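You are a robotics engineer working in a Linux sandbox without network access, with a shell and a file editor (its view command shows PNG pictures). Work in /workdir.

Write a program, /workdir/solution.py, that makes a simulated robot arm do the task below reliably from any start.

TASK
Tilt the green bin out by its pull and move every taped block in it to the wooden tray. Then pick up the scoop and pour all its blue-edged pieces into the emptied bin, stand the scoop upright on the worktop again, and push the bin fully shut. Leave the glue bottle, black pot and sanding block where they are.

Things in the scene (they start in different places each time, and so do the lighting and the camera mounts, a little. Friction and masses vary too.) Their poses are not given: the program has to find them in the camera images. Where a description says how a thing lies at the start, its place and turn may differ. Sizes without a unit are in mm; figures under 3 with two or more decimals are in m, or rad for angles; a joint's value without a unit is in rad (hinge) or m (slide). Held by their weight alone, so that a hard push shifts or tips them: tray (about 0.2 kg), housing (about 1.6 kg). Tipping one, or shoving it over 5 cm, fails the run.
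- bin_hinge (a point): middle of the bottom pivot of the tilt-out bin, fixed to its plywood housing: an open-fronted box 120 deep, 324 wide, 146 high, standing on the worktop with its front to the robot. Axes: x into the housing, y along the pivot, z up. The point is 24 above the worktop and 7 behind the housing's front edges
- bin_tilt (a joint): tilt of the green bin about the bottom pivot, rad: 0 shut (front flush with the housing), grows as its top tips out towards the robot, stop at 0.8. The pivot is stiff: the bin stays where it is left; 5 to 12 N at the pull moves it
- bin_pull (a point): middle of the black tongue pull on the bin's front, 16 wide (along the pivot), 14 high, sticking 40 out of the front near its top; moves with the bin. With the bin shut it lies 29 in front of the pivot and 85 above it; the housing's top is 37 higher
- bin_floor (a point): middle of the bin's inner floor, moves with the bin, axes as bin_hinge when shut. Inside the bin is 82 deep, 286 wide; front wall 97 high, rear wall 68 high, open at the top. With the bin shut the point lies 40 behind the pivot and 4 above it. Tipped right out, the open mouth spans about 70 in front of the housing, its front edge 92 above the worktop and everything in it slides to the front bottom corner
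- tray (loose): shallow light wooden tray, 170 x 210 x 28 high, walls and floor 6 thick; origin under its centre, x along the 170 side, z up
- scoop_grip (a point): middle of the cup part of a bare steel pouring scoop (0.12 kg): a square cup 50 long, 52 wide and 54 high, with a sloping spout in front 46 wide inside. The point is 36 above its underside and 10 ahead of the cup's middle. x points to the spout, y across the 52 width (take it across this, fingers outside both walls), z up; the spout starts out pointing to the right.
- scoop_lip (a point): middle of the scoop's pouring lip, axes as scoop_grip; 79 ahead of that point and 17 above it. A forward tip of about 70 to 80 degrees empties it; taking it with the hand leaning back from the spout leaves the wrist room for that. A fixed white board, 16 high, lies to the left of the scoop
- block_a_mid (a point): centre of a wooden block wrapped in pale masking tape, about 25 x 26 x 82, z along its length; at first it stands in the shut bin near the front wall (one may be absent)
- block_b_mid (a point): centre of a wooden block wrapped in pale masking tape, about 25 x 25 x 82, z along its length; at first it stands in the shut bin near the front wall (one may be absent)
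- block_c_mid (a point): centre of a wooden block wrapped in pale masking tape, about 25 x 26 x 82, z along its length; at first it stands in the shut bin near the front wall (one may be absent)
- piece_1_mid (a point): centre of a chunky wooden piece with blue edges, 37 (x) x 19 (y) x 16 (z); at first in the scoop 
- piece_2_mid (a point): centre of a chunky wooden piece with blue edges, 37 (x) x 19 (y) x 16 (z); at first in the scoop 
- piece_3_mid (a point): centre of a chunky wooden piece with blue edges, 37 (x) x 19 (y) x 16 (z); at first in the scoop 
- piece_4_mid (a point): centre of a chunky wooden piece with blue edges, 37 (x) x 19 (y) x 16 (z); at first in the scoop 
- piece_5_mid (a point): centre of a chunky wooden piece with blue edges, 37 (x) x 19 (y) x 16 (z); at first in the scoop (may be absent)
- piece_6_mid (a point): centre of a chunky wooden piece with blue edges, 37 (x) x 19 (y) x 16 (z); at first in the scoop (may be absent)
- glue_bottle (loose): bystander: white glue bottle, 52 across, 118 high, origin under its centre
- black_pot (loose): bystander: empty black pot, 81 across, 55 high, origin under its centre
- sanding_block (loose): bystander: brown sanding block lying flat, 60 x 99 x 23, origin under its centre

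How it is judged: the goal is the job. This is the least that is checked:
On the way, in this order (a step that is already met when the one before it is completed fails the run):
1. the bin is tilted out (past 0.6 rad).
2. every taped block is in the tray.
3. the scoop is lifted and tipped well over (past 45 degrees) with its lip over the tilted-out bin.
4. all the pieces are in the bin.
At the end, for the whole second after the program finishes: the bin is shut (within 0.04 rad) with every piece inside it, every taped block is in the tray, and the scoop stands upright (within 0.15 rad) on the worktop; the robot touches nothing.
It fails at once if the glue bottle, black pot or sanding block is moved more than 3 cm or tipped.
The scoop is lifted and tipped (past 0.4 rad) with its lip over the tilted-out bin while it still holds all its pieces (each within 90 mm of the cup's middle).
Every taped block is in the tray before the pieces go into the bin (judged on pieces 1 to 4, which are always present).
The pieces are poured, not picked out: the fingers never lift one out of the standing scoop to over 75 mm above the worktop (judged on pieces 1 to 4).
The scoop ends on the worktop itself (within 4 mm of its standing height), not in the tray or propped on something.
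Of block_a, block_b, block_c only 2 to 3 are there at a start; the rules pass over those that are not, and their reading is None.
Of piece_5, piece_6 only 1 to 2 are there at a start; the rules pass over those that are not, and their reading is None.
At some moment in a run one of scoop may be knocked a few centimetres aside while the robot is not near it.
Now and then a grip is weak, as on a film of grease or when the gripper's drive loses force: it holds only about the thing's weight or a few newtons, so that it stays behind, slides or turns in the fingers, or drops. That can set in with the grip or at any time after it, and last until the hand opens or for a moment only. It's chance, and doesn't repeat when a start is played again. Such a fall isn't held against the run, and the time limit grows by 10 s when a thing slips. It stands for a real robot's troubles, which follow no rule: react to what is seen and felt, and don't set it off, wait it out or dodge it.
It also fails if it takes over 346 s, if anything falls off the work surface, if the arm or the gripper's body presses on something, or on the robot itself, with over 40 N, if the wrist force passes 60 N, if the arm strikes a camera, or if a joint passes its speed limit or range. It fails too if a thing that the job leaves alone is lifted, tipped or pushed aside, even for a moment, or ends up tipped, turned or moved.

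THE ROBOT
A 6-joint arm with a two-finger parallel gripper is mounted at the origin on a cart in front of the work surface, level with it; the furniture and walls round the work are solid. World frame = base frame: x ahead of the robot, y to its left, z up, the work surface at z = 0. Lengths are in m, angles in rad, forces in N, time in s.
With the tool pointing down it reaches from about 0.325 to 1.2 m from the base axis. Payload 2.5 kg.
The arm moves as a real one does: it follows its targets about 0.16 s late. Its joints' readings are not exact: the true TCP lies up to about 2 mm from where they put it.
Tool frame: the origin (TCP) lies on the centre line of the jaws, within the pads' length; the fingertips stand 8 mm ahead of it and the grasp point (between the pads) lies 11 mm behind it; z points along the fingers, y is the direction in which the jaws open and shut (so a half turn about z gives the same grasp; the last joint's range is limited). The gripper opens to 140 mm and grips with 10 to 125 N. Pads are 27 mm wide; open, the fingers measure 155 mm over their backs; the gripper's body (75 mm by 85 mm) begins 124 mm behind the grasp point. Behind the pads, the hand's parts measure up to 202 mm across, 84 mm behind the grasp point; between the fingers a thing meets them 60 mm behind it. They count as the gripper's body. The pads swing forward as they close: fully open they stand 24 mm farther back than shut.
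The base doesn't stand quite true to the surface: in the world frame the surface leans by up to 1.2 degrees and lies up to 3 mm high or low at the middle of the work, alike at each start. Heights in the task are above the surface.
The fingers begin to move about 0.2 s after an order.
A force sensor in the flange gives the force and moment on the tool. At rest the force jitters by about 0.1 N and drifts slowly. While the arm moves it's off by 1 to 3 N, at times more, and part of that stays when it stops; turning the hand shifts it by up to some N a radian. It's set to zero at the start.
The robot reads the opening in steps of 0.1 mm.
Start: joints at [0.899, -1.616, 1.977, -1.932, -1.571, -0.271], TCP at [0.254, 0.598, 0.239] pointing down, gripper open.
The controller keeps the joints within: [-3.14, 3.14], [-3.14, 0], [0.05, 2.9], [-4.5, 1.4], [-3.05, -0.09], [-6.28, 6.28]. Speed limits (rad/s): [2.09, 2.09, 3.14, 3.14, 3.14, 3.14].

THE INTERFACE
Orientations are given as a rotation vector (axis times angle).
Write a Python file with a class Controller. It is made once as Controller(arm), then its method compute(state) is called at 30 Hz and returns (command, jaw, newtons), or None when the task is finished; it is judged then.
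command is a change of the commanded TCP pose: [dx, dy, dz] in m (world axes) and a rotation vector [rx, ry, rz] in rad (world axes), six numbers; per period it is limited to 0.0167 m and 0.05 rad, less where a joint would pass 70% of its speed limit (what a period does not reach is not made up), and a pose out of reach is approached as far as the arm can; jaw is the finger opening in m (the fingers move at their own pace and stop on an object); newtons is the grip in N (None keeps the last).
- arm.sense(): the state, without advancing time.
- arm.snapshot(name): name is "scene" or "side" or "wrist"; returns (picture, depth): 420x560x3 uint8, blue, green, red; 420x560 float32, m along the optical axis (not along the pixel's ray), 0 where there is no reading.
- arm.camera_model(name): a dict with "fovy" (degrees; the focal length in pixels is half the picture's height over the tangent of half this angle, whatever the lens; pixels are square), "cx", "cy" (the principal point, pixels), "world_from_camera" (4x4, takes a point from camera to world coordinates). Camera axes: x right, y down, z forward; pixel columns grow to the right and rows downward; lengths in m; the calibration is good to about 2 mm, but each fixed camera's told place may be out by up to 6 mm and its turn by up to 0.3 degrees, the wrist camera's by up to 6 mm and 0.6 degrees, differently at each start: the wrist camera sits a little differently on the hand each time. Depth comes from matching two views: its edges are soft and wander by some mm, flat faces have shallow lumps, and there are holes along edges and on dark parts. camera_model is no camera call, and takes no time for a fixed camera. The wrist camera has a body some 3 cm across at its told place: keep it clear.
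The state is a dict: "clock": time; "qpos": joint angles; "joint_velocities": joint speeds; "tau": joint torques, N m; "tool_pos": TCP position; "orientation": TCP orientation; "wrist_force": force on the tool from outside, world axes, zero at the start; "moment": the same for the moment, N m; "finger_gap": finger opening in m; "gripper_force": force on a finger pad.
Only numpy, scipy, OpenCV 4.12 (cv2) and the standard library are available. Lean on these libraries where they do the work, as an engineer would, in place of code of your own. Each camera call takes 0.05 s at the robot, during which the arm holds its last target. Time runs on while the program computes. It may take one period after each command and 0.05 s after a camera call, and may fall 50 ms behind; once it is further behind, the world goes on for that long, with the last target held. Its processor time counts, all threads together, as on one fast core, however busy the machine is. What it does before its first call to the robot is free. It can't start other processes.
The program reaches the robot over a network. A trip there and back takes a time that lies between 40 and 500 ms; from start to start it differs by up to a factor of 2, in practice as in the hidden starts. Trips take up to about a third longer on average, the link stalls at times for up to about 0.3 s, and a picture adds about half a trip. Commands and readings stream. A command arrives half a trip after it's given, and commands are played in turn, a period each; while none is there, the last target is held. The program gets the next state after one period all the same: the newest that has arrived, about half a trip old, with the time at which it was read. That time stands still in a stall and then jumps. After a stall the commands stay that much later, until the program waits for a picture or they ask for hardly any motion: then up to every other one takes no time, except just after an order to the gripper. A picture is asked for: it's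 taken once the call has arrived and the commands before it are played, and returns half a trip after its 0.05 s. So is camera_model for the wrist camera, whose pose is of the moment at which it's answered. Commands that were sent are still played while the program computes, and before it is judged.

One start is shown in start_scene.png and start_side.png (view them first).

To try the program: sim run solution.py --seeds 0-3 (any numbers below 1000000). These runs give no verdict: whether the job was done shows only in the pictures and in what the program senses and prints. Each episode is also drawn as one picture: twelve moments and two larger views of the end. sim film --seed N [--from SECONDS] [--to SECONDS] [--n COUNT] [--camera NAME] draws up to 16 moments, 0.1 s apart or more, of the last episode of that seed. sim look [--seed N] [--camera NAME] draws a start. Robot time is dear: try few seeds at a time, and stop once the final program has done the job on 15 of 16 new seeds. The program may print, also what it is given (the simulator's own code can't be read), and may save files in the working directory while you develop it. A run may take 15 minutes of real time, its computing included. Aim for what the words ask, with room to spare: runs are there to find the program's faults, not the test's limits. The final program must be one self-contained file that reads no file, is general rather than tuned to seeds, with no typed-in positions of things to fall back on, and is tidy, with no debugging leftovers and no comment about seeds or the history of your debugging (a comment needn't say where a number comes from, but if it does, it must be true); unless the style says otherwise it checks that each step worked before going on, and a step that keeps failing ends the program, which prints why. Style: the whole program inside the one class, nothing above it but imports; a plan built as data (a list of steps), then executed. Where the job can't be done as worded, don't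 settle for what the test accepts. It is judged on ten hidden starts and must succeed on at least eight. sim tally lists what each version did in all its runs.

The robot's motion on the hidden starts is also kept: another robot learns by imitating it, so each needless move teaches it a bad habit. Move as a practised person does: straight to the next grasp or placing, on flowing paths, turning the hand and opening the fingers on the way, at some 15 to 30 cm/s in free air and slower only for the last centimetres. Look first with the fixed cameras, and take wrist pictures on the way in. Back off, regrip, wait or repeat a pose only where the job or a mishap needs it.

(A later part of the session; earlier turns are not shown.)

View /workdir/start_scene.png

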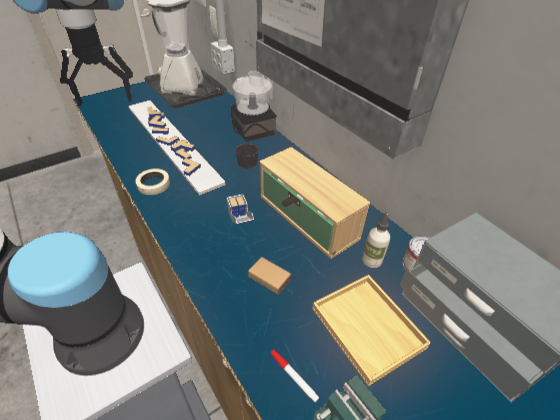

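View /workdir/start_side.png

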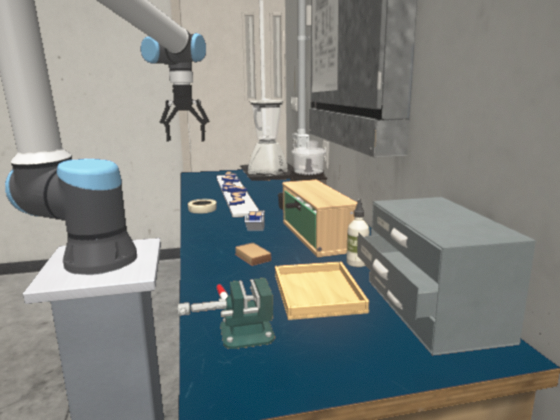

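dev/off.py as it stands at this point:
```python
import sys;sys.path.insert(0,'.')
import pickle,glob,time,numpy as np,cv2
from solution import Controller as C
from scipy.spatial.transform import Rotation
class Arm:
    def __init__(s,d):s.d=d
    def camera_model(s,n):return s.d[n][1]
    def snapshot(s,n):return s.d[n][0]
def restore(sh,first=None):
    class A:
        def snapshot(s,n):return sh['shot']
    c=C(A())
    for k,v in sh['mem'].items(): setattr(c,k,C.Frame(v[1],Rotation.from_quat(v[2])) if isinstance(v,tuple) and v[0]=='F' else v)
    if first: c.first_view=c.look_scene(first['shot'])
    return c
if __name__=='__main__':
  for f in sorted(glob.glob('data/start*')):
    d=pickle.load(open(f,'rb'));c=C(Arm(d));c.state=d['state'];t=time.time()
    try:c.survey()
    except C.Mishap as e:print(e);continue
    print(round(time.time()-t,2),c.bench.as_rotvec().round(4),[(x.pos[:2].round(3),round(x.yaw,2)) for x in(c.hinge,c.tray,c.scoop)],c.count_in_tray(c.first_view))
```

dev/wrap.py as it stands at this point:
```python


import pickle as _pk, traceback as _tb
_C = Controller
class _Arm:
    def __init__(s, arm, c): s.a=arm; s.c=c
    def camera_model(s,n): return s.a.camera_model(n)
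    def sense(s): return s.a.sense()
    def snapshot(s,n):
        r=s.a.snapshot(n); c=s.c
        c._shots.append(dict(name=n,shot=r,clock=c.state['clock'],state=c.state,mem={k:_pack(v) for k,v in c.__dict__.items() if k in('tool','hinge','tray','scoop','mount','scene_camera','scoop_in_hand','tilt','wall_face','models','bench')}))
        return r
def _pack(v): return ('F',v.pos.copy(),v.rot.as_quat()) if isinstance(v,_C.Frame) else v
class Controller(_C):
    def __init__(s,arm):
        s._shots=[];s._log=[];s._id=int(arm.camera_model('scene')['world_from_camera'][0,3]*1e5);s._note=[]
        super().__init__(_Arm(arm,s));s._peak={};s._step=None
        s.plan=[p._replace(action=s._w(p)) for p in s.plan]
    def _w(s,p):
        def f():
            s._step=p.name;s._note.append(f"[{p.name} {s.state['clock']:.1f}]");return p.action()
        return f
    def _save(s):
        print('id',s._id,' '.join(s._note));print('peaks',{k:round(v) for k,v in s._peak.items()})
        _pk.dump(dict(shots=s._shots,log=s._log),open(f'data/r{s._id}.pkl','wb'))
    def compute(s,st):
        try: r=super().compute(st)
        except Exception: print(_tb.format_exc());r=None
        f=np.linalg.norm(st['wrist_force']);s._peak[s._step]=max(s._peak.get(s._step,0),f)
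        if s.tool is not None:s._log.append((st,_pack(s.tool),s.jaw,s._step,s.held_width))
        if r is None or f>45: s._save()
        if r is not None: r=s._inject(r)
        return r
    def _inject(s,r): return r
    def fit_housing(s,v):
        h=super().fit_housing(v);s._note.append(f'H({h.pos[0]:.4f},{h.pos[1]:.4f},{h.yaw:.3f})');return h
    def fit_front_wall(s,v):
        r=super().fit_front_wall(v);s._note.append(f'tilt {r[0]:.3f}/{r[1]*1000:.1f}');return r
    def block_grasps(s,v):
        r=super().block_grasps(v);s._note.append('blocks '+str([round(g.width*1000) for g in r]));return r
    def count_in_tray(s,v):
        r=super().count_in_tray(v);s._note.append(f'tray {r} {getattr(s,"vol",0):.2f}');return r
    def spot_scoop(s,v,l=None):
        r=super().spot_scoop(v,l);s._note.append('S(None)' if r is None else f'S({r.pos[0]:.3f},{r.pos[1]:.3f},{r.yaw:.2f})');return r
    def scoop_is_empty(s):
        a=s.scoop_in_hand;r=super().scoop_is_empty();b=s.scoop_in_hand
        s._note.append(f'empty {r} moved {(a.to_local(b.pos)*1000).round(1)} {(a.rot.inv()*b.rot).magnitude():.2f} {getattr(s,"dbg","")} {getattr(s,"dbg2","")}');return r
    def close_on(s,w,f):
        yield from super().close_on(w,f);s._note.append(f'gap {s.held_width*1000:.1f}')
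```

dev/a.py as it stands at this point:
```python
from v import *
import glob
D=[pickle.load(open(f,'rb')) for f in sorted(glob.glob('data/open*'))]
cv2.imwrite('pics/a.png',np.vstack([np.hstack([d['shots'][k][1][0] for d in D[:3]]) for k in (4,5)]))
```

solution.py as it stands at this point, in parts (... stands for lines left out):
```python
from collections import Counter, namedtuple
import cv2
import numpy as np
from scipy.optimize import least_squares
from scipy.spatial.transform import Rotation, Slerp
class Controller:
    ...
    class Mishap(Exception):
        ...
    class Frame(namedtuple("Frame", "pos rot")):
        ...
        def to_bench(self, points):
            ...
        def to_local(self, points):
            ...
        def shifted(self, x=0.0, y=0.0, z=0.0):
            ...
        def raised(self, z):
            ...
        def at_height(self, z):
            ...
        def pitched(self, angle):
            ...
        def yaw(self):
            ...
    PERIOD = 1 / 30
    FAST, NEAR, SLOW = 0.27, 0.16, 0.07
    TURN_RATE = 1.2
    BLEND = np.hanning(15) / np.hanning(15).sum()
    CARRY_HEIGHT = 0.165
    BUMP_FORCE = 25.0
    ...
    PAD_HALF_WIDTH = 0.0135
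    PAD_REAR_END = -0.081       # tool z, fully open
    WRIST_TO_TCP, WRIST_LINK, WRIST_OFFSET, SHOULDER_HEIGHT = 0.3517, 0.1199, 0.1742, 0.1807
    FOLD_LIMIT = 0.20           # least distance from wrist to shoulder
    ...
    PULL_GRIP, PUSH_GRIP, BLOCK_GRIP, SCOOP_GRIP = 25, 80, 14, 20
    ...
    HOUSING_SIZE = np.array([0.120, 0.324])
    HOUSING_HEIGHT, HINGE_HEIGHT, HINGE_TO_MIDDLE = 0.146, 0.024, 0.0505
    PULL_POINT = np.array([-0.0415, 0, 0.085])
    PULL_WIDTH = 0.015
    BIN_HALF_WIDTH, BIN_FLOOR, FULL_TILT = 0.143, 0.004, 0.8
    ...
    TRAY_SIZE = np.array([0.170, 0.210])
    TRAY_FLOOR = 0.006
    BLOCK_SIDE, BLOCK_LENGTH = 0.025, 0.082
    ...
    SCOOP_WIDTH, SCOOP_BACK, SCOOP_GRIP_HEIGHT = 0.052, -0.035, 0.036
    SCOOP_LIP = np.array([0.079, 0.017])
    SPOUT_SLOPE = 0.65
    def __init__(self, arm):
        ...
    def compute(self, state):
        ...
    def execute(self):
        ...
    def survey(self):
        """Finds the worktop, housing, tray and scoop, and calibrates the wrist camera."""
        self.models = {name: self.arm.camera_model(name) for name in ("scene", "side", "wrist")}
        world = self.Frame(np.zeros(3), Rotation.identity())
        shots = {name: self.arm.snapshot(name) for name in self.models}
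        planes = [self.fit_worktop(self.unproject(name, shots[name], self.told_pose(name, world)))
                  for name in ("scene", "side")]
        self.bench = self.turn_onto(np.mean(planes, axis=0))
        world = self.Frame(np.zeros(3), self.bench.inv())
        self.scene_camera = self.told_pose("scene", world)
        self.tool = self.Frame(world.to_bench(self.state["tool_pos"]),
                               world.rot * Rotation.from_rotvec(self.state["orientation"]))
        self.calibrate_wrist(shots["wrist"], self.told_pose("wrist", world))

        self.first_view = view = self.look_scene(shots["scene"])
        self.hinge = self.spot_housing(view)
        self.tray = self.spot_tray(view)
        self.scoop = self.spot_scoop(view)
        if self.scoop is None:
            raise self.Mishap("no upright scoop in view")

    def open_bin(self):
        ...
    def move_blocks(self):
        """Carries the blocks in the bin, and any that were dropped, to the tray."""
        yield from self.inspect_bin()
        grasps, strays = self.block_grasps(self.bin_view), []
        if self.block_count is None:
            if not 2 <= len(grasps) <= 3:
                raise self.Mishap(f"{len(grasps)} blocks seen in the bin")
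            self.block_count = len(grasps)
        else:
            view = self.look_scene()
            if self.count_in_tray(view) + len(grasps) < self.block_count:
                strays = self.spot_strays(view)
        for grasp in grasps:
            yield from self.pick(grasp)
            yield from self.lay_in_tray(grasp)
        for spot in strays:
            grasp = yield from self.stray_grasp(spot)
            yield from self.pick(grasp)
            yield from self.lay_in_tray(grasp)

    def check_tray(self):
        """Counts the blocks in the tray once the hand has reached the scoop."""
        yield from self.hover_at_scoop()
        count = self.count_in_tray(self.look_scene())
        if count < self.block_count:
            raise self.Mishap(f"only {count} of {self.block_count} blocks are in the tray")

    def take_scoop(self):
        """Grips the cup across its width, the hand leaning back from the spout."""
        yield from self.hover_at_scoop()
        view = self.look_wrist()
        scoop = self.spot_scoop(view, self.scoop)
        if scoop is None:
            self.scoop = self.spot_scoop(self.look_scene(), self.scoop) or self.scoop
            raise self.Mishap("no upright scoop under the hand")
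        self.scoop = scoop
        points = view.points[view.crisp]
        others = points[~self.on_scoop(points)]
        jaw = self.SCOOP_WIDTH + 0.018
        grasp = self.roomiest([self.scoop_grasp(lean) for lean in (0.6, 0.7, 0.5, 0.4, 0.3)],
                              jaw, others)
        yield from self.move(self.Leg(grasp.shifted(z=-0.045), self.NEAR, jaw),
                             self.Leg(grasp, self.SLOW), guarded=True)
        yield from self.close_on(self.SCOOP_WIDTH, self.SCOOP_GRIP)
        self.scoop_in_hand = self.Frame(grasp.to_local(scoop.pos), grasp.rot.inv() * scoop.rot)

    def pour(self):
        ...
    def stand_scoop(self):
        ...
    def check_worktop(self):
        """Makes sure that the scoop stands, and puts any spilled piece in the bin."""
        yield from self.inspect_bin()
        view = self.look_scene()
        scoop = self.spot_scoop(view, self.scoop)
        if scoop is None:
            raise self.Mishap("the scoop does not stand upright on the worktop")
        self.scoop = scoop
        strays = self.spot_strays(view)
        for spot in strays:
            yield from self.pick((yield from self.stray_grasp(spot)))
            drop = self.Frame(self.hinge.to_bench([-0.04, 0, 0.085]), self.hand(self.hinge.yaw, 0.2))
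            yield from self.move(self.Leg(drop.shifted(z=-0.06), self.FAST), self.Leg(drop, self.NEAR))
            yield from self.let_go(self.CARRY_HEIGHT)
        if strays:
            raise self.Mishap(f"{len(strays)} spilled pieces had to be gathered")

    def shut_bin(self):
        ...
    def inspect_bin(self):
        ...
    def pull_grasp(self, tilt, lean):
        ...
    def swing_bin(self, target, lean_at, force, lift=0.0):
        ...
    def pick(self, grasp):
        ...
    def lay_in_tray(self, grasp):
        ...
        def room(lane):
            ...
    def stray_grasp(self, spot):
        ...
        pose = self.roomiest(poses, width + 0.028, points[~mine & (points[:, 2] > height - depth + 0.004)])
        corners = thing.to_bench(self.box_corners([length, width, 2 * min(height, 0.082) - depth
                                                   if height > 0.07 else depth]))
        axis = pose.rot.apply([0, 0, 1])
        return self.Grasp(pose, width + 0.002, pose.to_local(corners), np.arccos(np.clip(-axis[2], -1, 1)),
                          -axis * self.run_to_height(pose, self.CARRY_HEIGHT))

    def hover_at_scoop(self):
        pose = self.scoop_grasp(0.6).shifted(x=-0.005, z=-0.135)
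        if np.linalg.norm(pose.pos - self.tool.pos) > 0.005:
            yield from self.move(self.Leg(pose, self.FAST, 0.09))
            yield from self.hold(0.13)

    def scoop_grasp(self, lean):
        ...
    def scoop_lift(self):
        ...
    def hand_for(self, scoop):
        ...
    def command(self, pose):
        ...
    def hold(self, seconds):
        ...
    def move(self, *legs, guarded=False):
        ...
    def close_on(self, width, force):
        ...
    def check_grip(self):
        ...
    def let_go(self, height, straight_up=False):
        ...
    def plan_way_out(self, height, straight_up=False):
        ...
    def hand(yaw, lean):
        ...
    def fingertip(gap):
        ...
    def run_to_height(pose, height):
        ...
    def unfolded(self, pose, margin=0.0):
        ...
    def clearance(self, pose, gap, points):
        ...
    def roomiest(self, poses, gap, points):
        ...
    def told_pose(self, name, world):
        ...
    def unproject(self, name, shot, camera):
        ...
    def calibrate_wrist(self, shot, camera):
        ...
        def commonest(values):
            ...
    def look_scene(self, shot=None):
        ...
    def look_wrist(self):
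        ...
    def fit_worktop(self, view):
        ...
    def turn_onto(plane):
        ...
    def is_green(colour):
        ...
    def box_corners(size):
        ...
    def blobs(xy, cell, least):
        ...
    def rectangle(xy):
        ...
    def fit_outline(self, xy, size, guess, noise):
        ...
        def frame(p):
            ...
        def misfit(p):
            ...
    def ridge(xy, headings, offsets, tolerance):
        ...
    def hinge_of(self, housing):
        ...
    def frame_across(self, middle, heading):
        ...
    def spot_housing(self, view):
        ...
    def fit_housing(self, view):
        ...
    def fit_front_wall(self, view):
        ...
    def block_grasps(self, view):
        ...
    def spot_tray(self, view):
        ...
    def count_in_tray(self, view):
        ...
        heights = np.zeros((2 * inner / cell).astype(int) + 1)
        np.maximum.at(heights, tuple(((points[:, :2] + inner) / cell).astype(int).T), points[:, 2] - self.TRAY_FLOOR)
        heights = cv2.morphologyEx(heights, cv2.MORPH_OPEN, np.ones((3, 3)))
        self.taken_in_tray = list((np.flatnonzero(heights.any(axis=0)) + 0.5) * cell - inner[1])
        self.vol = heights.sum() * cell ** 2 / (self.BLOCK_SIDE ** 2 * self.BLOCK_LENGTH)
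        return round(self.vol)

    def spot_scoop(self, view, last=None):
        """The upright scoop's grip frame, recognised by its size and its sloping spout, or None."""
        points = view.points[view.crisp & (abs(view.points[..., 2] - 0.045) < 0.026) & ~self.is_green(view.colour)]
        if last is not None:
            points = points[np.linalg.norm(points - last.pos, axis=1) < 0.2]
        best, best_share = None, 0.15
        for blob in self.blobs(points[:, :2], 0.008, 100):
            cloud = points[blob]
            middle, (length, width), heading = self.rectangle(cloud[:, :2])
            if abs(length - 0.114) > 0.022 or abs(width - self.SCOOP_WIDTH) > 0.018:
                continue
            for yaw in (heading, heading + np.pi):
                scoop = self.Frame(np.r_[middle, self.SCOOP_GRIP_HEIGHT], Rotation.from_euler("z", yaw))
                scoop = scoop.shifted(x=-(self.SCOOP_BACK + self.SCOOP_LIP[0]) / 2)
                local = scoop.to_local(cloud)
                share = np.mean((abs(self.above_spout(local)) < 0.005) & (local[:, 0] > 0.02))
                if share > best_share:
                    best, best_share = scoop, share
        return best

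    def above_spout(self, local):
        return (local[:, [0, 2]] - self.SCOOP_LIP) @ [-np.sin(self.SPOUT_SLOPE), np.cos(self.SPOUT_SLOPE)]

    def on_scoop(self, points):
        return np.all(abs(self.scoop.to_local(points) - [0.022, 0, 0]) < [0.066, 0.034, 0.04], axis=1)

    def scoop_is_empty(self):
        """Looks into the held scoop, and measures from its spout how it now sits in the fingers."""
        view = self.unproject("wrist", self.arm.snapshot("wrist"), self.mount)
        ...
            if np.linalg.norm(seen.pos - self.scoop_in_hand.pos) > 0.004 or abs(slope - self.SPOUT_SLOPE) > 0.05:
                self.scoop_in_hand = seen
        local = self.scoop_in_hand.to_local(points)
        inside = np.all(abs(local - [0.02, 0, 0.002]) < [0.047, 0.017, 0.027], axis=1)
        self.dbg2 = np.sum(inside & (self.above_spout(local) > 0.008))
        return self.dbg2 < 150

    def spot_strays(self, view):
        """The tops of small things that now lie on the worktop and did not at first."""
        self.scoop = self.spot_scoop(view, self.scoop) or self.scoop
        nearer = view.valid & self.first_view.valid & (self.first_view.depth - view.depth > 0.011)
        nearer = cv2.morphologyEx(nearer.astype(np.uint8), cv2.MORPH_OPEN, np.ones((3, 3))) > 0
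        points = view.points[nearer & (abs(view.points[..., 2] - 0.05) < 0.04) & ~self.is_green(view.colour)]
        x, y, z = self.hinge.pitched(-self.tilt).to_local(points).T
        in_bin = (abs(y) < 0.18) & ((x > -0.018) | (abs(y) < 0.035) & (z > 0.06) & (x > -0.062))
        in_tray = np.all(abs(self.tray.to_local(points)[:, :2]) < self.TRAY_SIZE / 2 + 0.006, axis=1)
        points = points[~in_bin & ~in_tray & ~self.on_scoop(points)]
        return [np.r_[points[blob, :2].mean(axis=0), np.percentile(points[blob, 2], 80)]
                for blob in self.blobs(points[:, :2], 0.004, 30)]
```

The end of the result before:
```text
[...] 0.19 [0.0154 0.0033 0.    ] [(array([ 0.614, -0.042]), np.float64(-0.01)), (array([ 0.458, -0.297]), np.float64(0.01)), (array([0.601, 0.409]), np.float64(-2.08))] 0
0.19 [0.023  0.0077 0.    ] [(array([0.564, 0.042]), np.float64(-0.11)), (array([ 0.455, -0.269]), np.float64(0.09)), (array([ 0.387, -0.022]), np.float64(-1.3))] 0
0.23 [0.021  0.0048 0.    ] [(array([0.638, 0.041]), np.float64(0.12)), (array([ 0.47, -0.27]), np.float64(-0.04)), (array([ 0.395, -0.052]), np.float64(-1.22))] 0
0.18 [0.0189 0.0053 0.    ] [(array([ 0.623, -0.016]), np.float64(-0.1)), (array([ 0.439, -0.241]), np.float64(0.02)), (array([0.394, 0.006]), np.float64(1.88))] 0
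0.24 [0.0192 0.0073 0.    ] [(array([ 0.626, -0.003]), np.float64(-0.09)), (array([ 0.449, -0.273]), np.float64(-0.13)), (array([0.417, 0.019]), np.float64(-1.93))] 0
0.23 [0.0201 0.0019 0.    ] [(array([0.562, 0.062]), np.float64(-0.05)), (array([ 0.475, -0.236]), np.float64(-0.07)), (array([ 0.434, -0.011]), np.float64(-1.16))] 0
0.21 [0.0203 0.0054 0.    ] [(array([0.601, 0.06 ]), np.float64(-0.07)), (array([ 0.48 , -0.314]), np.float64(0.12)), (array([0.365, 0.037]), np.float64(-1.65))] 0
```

```bash
cd /workdir; cat > dev/a.py <<'E'
from off import *
T=[]
for f in sorted(glob.glob('data/start*')):
    d=pickle.load(open(f,'rb'));c=C(Arm(d));c.state=d['state'];c.survey();v=c.first_view
    o=np.zeros((600,450,3),np.uint8)
    k=v.valid&(v.points[...,2]>0.012)&(v.points[...,2]<0.08)
    for p,col,cr in zip(v.points[k],v.colour[k],v.crisp[k]):
        if 0.35<p[0]<0.55 and 0.05<p[1]<0.35:
            cv2.circle(o,(int((0.35-p[1])*1500),int((0.55-p[0])*1500)),2 if cr else 1,cv2.applyColorMap(np.uint8([[p[2]/0.08*255]]),cv2.COLORMAP_TURBO)[0,0].tolist(),-1)
            cv2.circle(o,(int((0.35-p[1])*1500),300+int((0.55-p[0])*1500)),2 if cr else 1,col.tolist(),-1)
    T.append(o)
cv2.imwrite('pics/a.png',np.vstack([np.hstack(T[:4]),np.hstack(T[4:])]))
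E
python3 dev/a.py
```

View /workdir/pics/a.png

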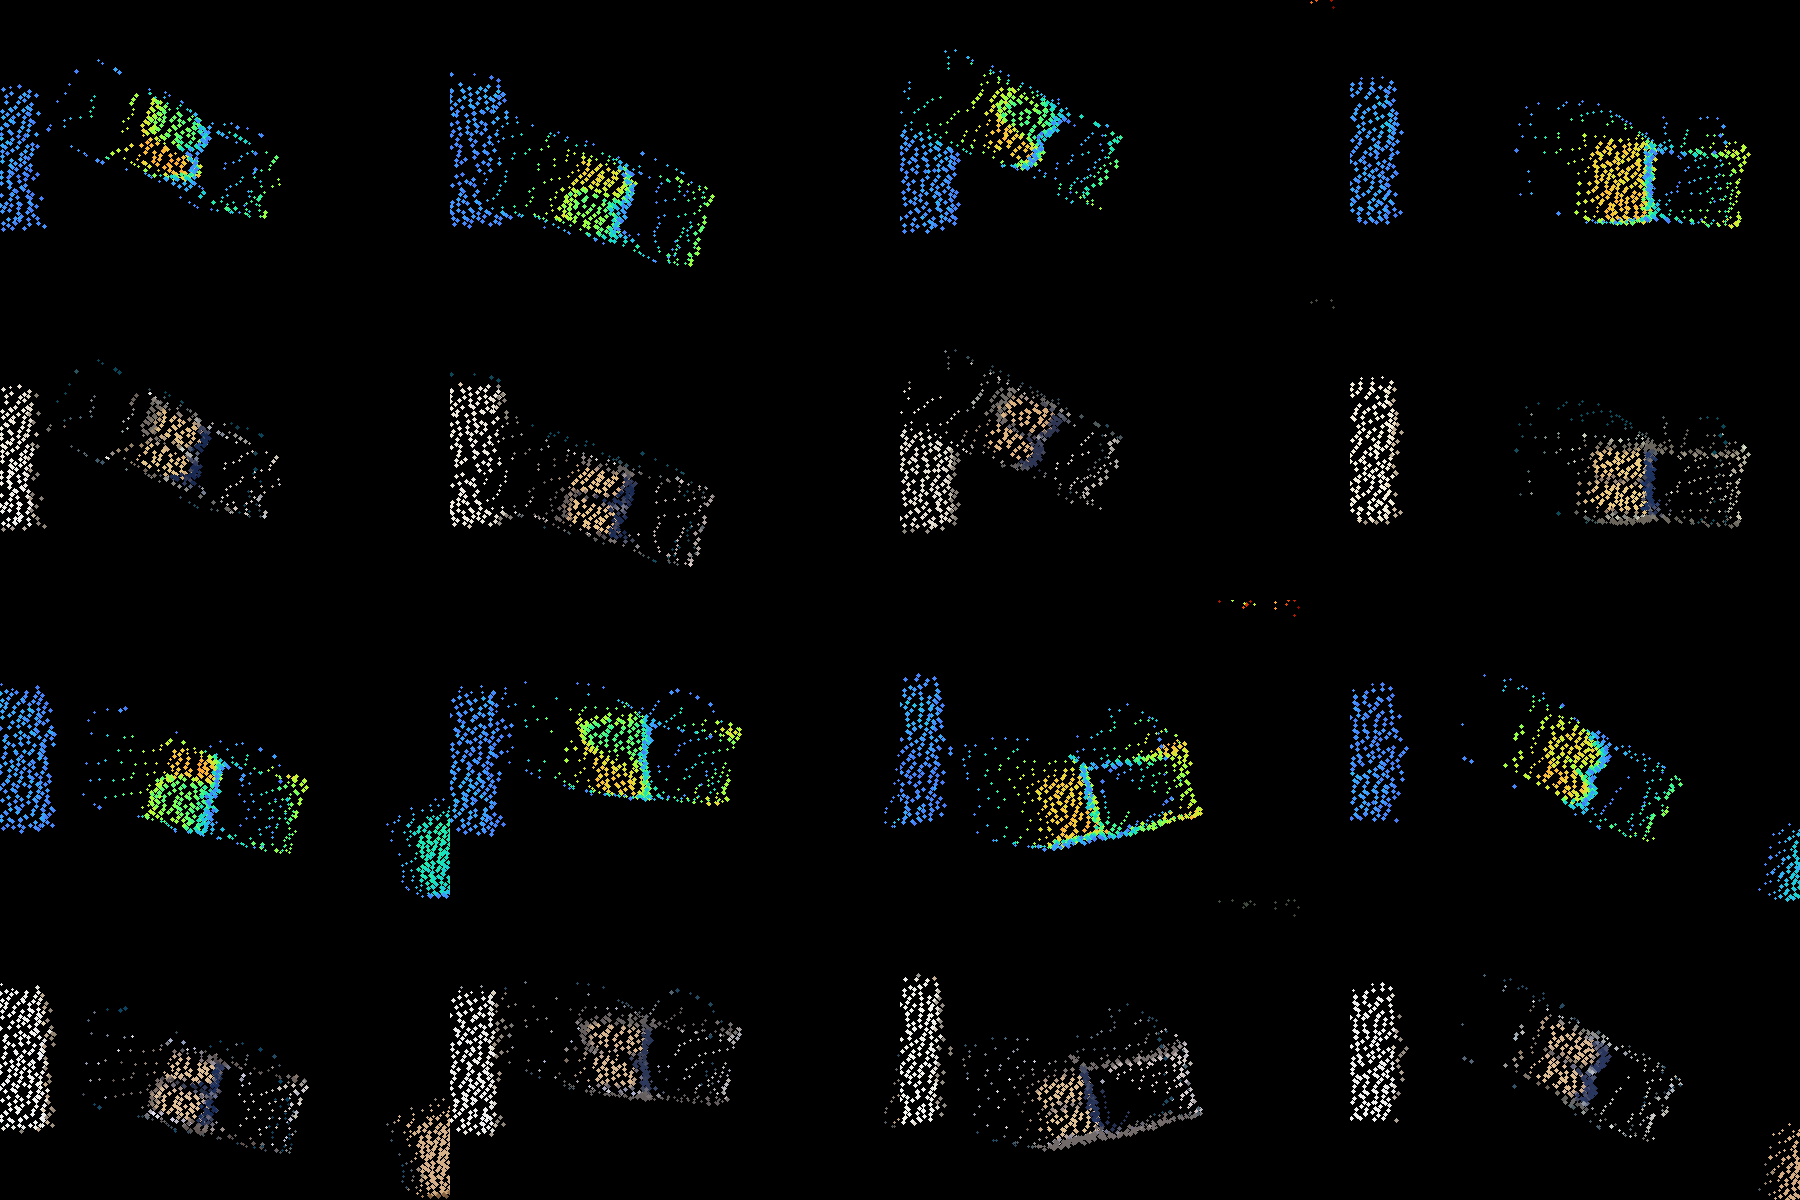

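```bash
cd /workdir; python3 - <<'E'
s=open('solution.py').read()
def rep(a,b):
    global s
    assert s.count(a)==1,a
    s=s.replace(a,b)
rep('''        self.scoop = self.spot_scoop(view)
        if self.scoop is None:
            raise self.Mishap("no upright scoop in view")
''','''        self.scoop = self.spot_full_scoop(view)
        if self.scoop is None:
            raise self.Mishap("no scoop in view")
''')
rep('''            view = self.look_scene()
            if self.count_in_tray(view) + len(grasps) < self.block_count:
''','''            view = self.look_scene()
            self.scoop = self.spot_full_scoop(view) or self.scoop
            if self.count_in_tray(view) + len(grasps) < self.block_count:
''')
rep('''        yield from self.hover_at_scoop()
        view = self.look_wrist()
        scoop = self.spot_scoop(view, self.scoop)
        if scoop is None:
            self.scoop = self.spot_scoop(self.look_scene(), self.scoop) or self.scoop
            raise self.Mishap("no upright scoop under the hand")
        self.scoop = scoop
        points''','''        view = yield from self.inspect_scoop()
        points''')
rep("self.Frame(grasp.to_local(scoop.pos), grasp.rot.inv() * scoop.rot)","self.Frame(grasp.to_local(self.scoop.pos), grasp.rot.inv() * self.scoop.rot)")
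rep('''        scoop = self.spot_scoop(view, self.scoop)
        if scoop is None:
            raise self.Mishap("the scoop does not stand upright on the worktop")
        self.scoop = scoop
''','''        if not self.scoop_in_place(view):
            yield from self.inspect_scoop()
''')
rep('''    def hover_at_scoop(self):
''','''    def inspect_scoop(self):
        """Measures the standing scoop from above, and returns the view."""
        yield from self.hover_at_scoop()
        view = self.look_wrist()
        scoop = self.fit_scoop(view)
        if scoop is None:
            moved = self.changes(self.look_scene())
            if moved:
                self.scoop = self.scoop._replace(
                    pos=np.r_[max(moved, key=len)[:, :2].mean(axis=0), self.SCOOP_GRIP_HEIGHT])
            raise self.Mishap("no upright scoop under the hand")
        self.scoop = scoop
        return view

    def hover_at_scoop(self):
''')
a=s.index("    def spot_scoop(");b=s.index("        best, best_share = None")
s=s[:a]+'''    def spot_full_scoop(self, view):
        """Roughly the scoop's grip frame: at the navy piece edges that have no white board round them."""
        low = view.valid & (abs(view.points[..., 2] - 0.03) < 0.04)
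        points, (blue, green, red) = view.points[low], view.colour[low].T
        navy = points[(blue > 1.35 * np.maximum(green, red)) & (green < 1.7 * red) & (points[:, 2] > 0.012)]
        best, best_share = None, 0.4
        for blob in self.blobs(navy[:, :2], 0.006, 25):
            middle = np.median(navy[blob, :2], axis=0)
            offsets = points[:, :2] - middle
            reach = np.linalg.norm(offsets, axis=1)
            heights = points[reach < 0.03, 2]
            bare_share = np.mean(points[abs(reach - 0.05) < 0.015, 2] < 0.008)
            lip = offsets[(abs(reach - 0.07) < 0.02) & (points[:, 2] > 0.034) & (offsets[:, 1] < 0)]
            if bare_share > best_share and len(lip) > 5 and np.sum(heights > 0.03) > 40:
                yaw = np.arctan2(*np.median(lip, axis=0)[::-1])
                best = self.Frame(np.r_[middle, self.SCOOP_GRIP_HEIGHT], Rotation.from_euler("z", yaw))
                best_share = bare_share
        return best

    def scoop_in_place(self, view):
        """Whether the scene camera sees the cup's rim and the lip at their standing height."""
        x, y, z = self.scoop.to_local(view.points[view.valid]).T
        at_rim = (abs(y) < 0.035) & (abs(z - 0.012) < 0.014)
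        return all(np.sum(at_rim & (abs(x - end) < 0.018)) > 10 for end in (self.SCOOP_BACK, self.SCOOP_LIP[0]))

    def fit_scoop(self, view):
        """The upright scoop's grip frame, recognised by its size and its sloping spout, or None."""
        height, blue, red = view.points[..., 2], view.colour[..., 0], view.colour[..., 2]
        lowest = np.where(red > 1.2 * blue, 0.028, 0.02)        # above the sanding block, or the board
        points = view.points[view.crisp & (height > lowest) & (height < 0.07) & (red > 55)
                             & ~self.is_green(view.colour)]
'''+s[b:]
rep("self.blobs(points[:, :2], 0.008, 100)","self.blobs(points[:, :2], 0.008, 1000)")
a=s.index("    def spot_strays(")
s=s[:a]+'''    def changes(self, view):
        """Groups of points outside the bin and the tray that the first scene view did not have."""
        nearer = view.valid & self.first_view.valid & (self.first_view.depth - view.depth > 0.011)
        nearer = cv2.morphologyEx(nearer.astype(np.uint8), cv2.MORPH_OPEN, np.ones((3, 3))) > 0
        points = view.points[nearer & view.crisp & (abs(view.points[..., 2] - 0.05) < 0.04)
                             & ~self.is_green(view.colour)]
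        x, y, z = self.hinge.pitched(-self.tilt).to_local(points).T
        in_bin = (abs(y) < 0.18) & ((x > -0.018) | (abs(y) < 0.035) & (z > 0.06) & (x > -0.062))
        in_tray = np.all(abs(self.tray.to_local(points)[:, :2]) < self.TRAY_SIZE / 2 + 0.006, axis=1)
        points = points[~in_bin & ~in_tray]
        return [points[blob] for blob in self.blobs(points[:, :2], 0.004, 25)]

    def spot_strays(self, view):
        """The tops of the blocks or pieces that have fallen on the worktop."""
        groups = [group[~self.on_scoop(group, margin=0.012)] for group in self.changes(view)]
        return [np.r_[group[:, :2].mean(axis=0), np.percentile(group[:, 2], 80)]
                for group in groups if len(group) >= 25]
'''
rep("def on_scoop(self, points):","def on_scoop(self, points, margin=0.0):")
rep("< [0.066, 0.034, 0.04], axis=1)","- margin < [0.066, 0.034, 0.04], axis=1)")
open('solution.py','w').write(s)
w=open('dev/wrap.py').read()
w=w.replace("def spot_scoop(s,v,l=None):\n        r=super().spot_scoop(v,l)","def fit_scoop(s,v):\n        r=super().fit_scoop(v)")
open('dev/wrap.py','w').write(w)
E
python3 dev/off.py
cat > dev/a.py <<'E'
from off import *
S=[pickle.load(open(f,'rb')) for f in sorted(glob.glob('data/start*'))]
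def setup(f):
    k=int(f.split('/')[1].strip('abcdefghijklmnopqrstuvwxyz.'))
    d=[x for x in S if int(x['scene'][1]['world_from_camera'][0,3]*1e5)==k][0]
    c=C(Arm(d));c.state=d['state'];c.survey();return c,pickle.load(open(f,'rb'))
def wr(c,s):
    c.tool=C.Frame(c.bench.inv().apply(s[4]),c.bench.inv()*Rotation.from_matrix(s[5]));c.arm.d=dict(c.arm.d,wrist=(s[1],None));return c.look_wrist()
for f in sorted(glob.glob('data/hov*')):
    c,d=setup(f);s=c.fit_scoop(wr(c,d['shots'][4]));print(c.scoop.pos.round(3),round(c.scoop.yaw,2),s and (s.pos.round(3),round(s.yaw,2)))
for f in sorted(glob.glob('data/rig*')+glob.glob('data/open*')):
    c,d=setup(f);o=[]
    for s in d['shots'][2:]:
        if s[0]!='wrist':continue
        try:
            v=wr(c,s);c.hinge=c.fit_housing(v);c.tilt,c.wall_face=c.fit_front_wall(v);o.append((round(float(c.tilt),3),round(float(c.wall_face)*1000,1)))
            if c.tilt>0.7:o.append([(round(g.width*1000),(c.hinge.to_local(g.pose.pos)*1000).round().tolist()) for g in c.block_grasps(v)])
        except C.Mishap as e:o.append(str(e))
    print(o)
E
python3 dev/a.py
```

```text
no scoop in view
0.26 [0.0154 0.0033 0.    ] [(array([ 0.614, -0.042]), np.float64(-0.01)), (array([ 0.458, -0.297]), np.float64(0.01)), (array([0.416, 0.233]), np.float64(-1.79))] 0
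no scoop in view
0.26 [0.021  0.0048 0.    ] [(array([0.638, 0.041]), np.float64(0.12)), (array([ 0.47, -0.27]), np.float64(-0.04)), (array([0.429, 0.15 ]), np.float64(-1.62))] 0
0.2 [0.0189 0.0053 0.    ] [(array([ 0.623, -0.016]), np.float64(-0.1)), (array([ 0.439, -0.241]), np.float64(0.02)), (array([0.425, 0.208]), np.float64(-1.76))] 0
0.27 [0.0192 0.0073 0.    ] [(array([ 0.626, -0.003]), np.float64(-0.09)), (array([ 0.449, -0.273]), np.float64(-0.13)), (array([0.44, 0.22]), np.float64(-1.46))] 0
0.25 [0.0201 0.0019 0.    ] [(array([0.562, 0.062]), np.float64(-0.05)), (array([ 0.475, -0.236]), np.float64(-0.07)), (array([0.417, 0.222]), np.float64(-1.26))] 0
0.29 [0.0203 0.0054 0.    ] [(array([0.601, 0.06 ]), np.float64(-0.07)), (array([ 0.48 , -0.314]), np.float64(0.12)), (array([0.432, 0.188]), np.float64(-2.17))] 0
[0.416 0.233 0.036] -1.79 (array([0.417, 0.244, 0.036]), np.float64(-1.88))
[0.429 0.15  0.036] -1.62 (array([0.427, 0.156, 0.036]), np.float64(-1.61))
Traceback (most recent call last):
  File "/workdir/dev/a.py", line 10, in <module>
    c,d=setup(f);s=c.fit_scoop(wr(c,d['shots'][4]));print(c.scoop.pos.round(3),round(c.scoop.yaw,2),s and (s.pos.round(3),round(s.yaw,2)))
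        ~~~~~^^^
  File "/workdir/dev/a.py", line 6, in setup
    c=C(Arm(d));c.state=d['state'];c.survey();return c,pickle.load(open(f,'rb'))
                                   ~~~~~~~~^^
  File "/workdir/solution.py", line 155, in survey
    raise self.Mishap("no scoop in view")
solution.Controller.Mishap: no scoop in view
```

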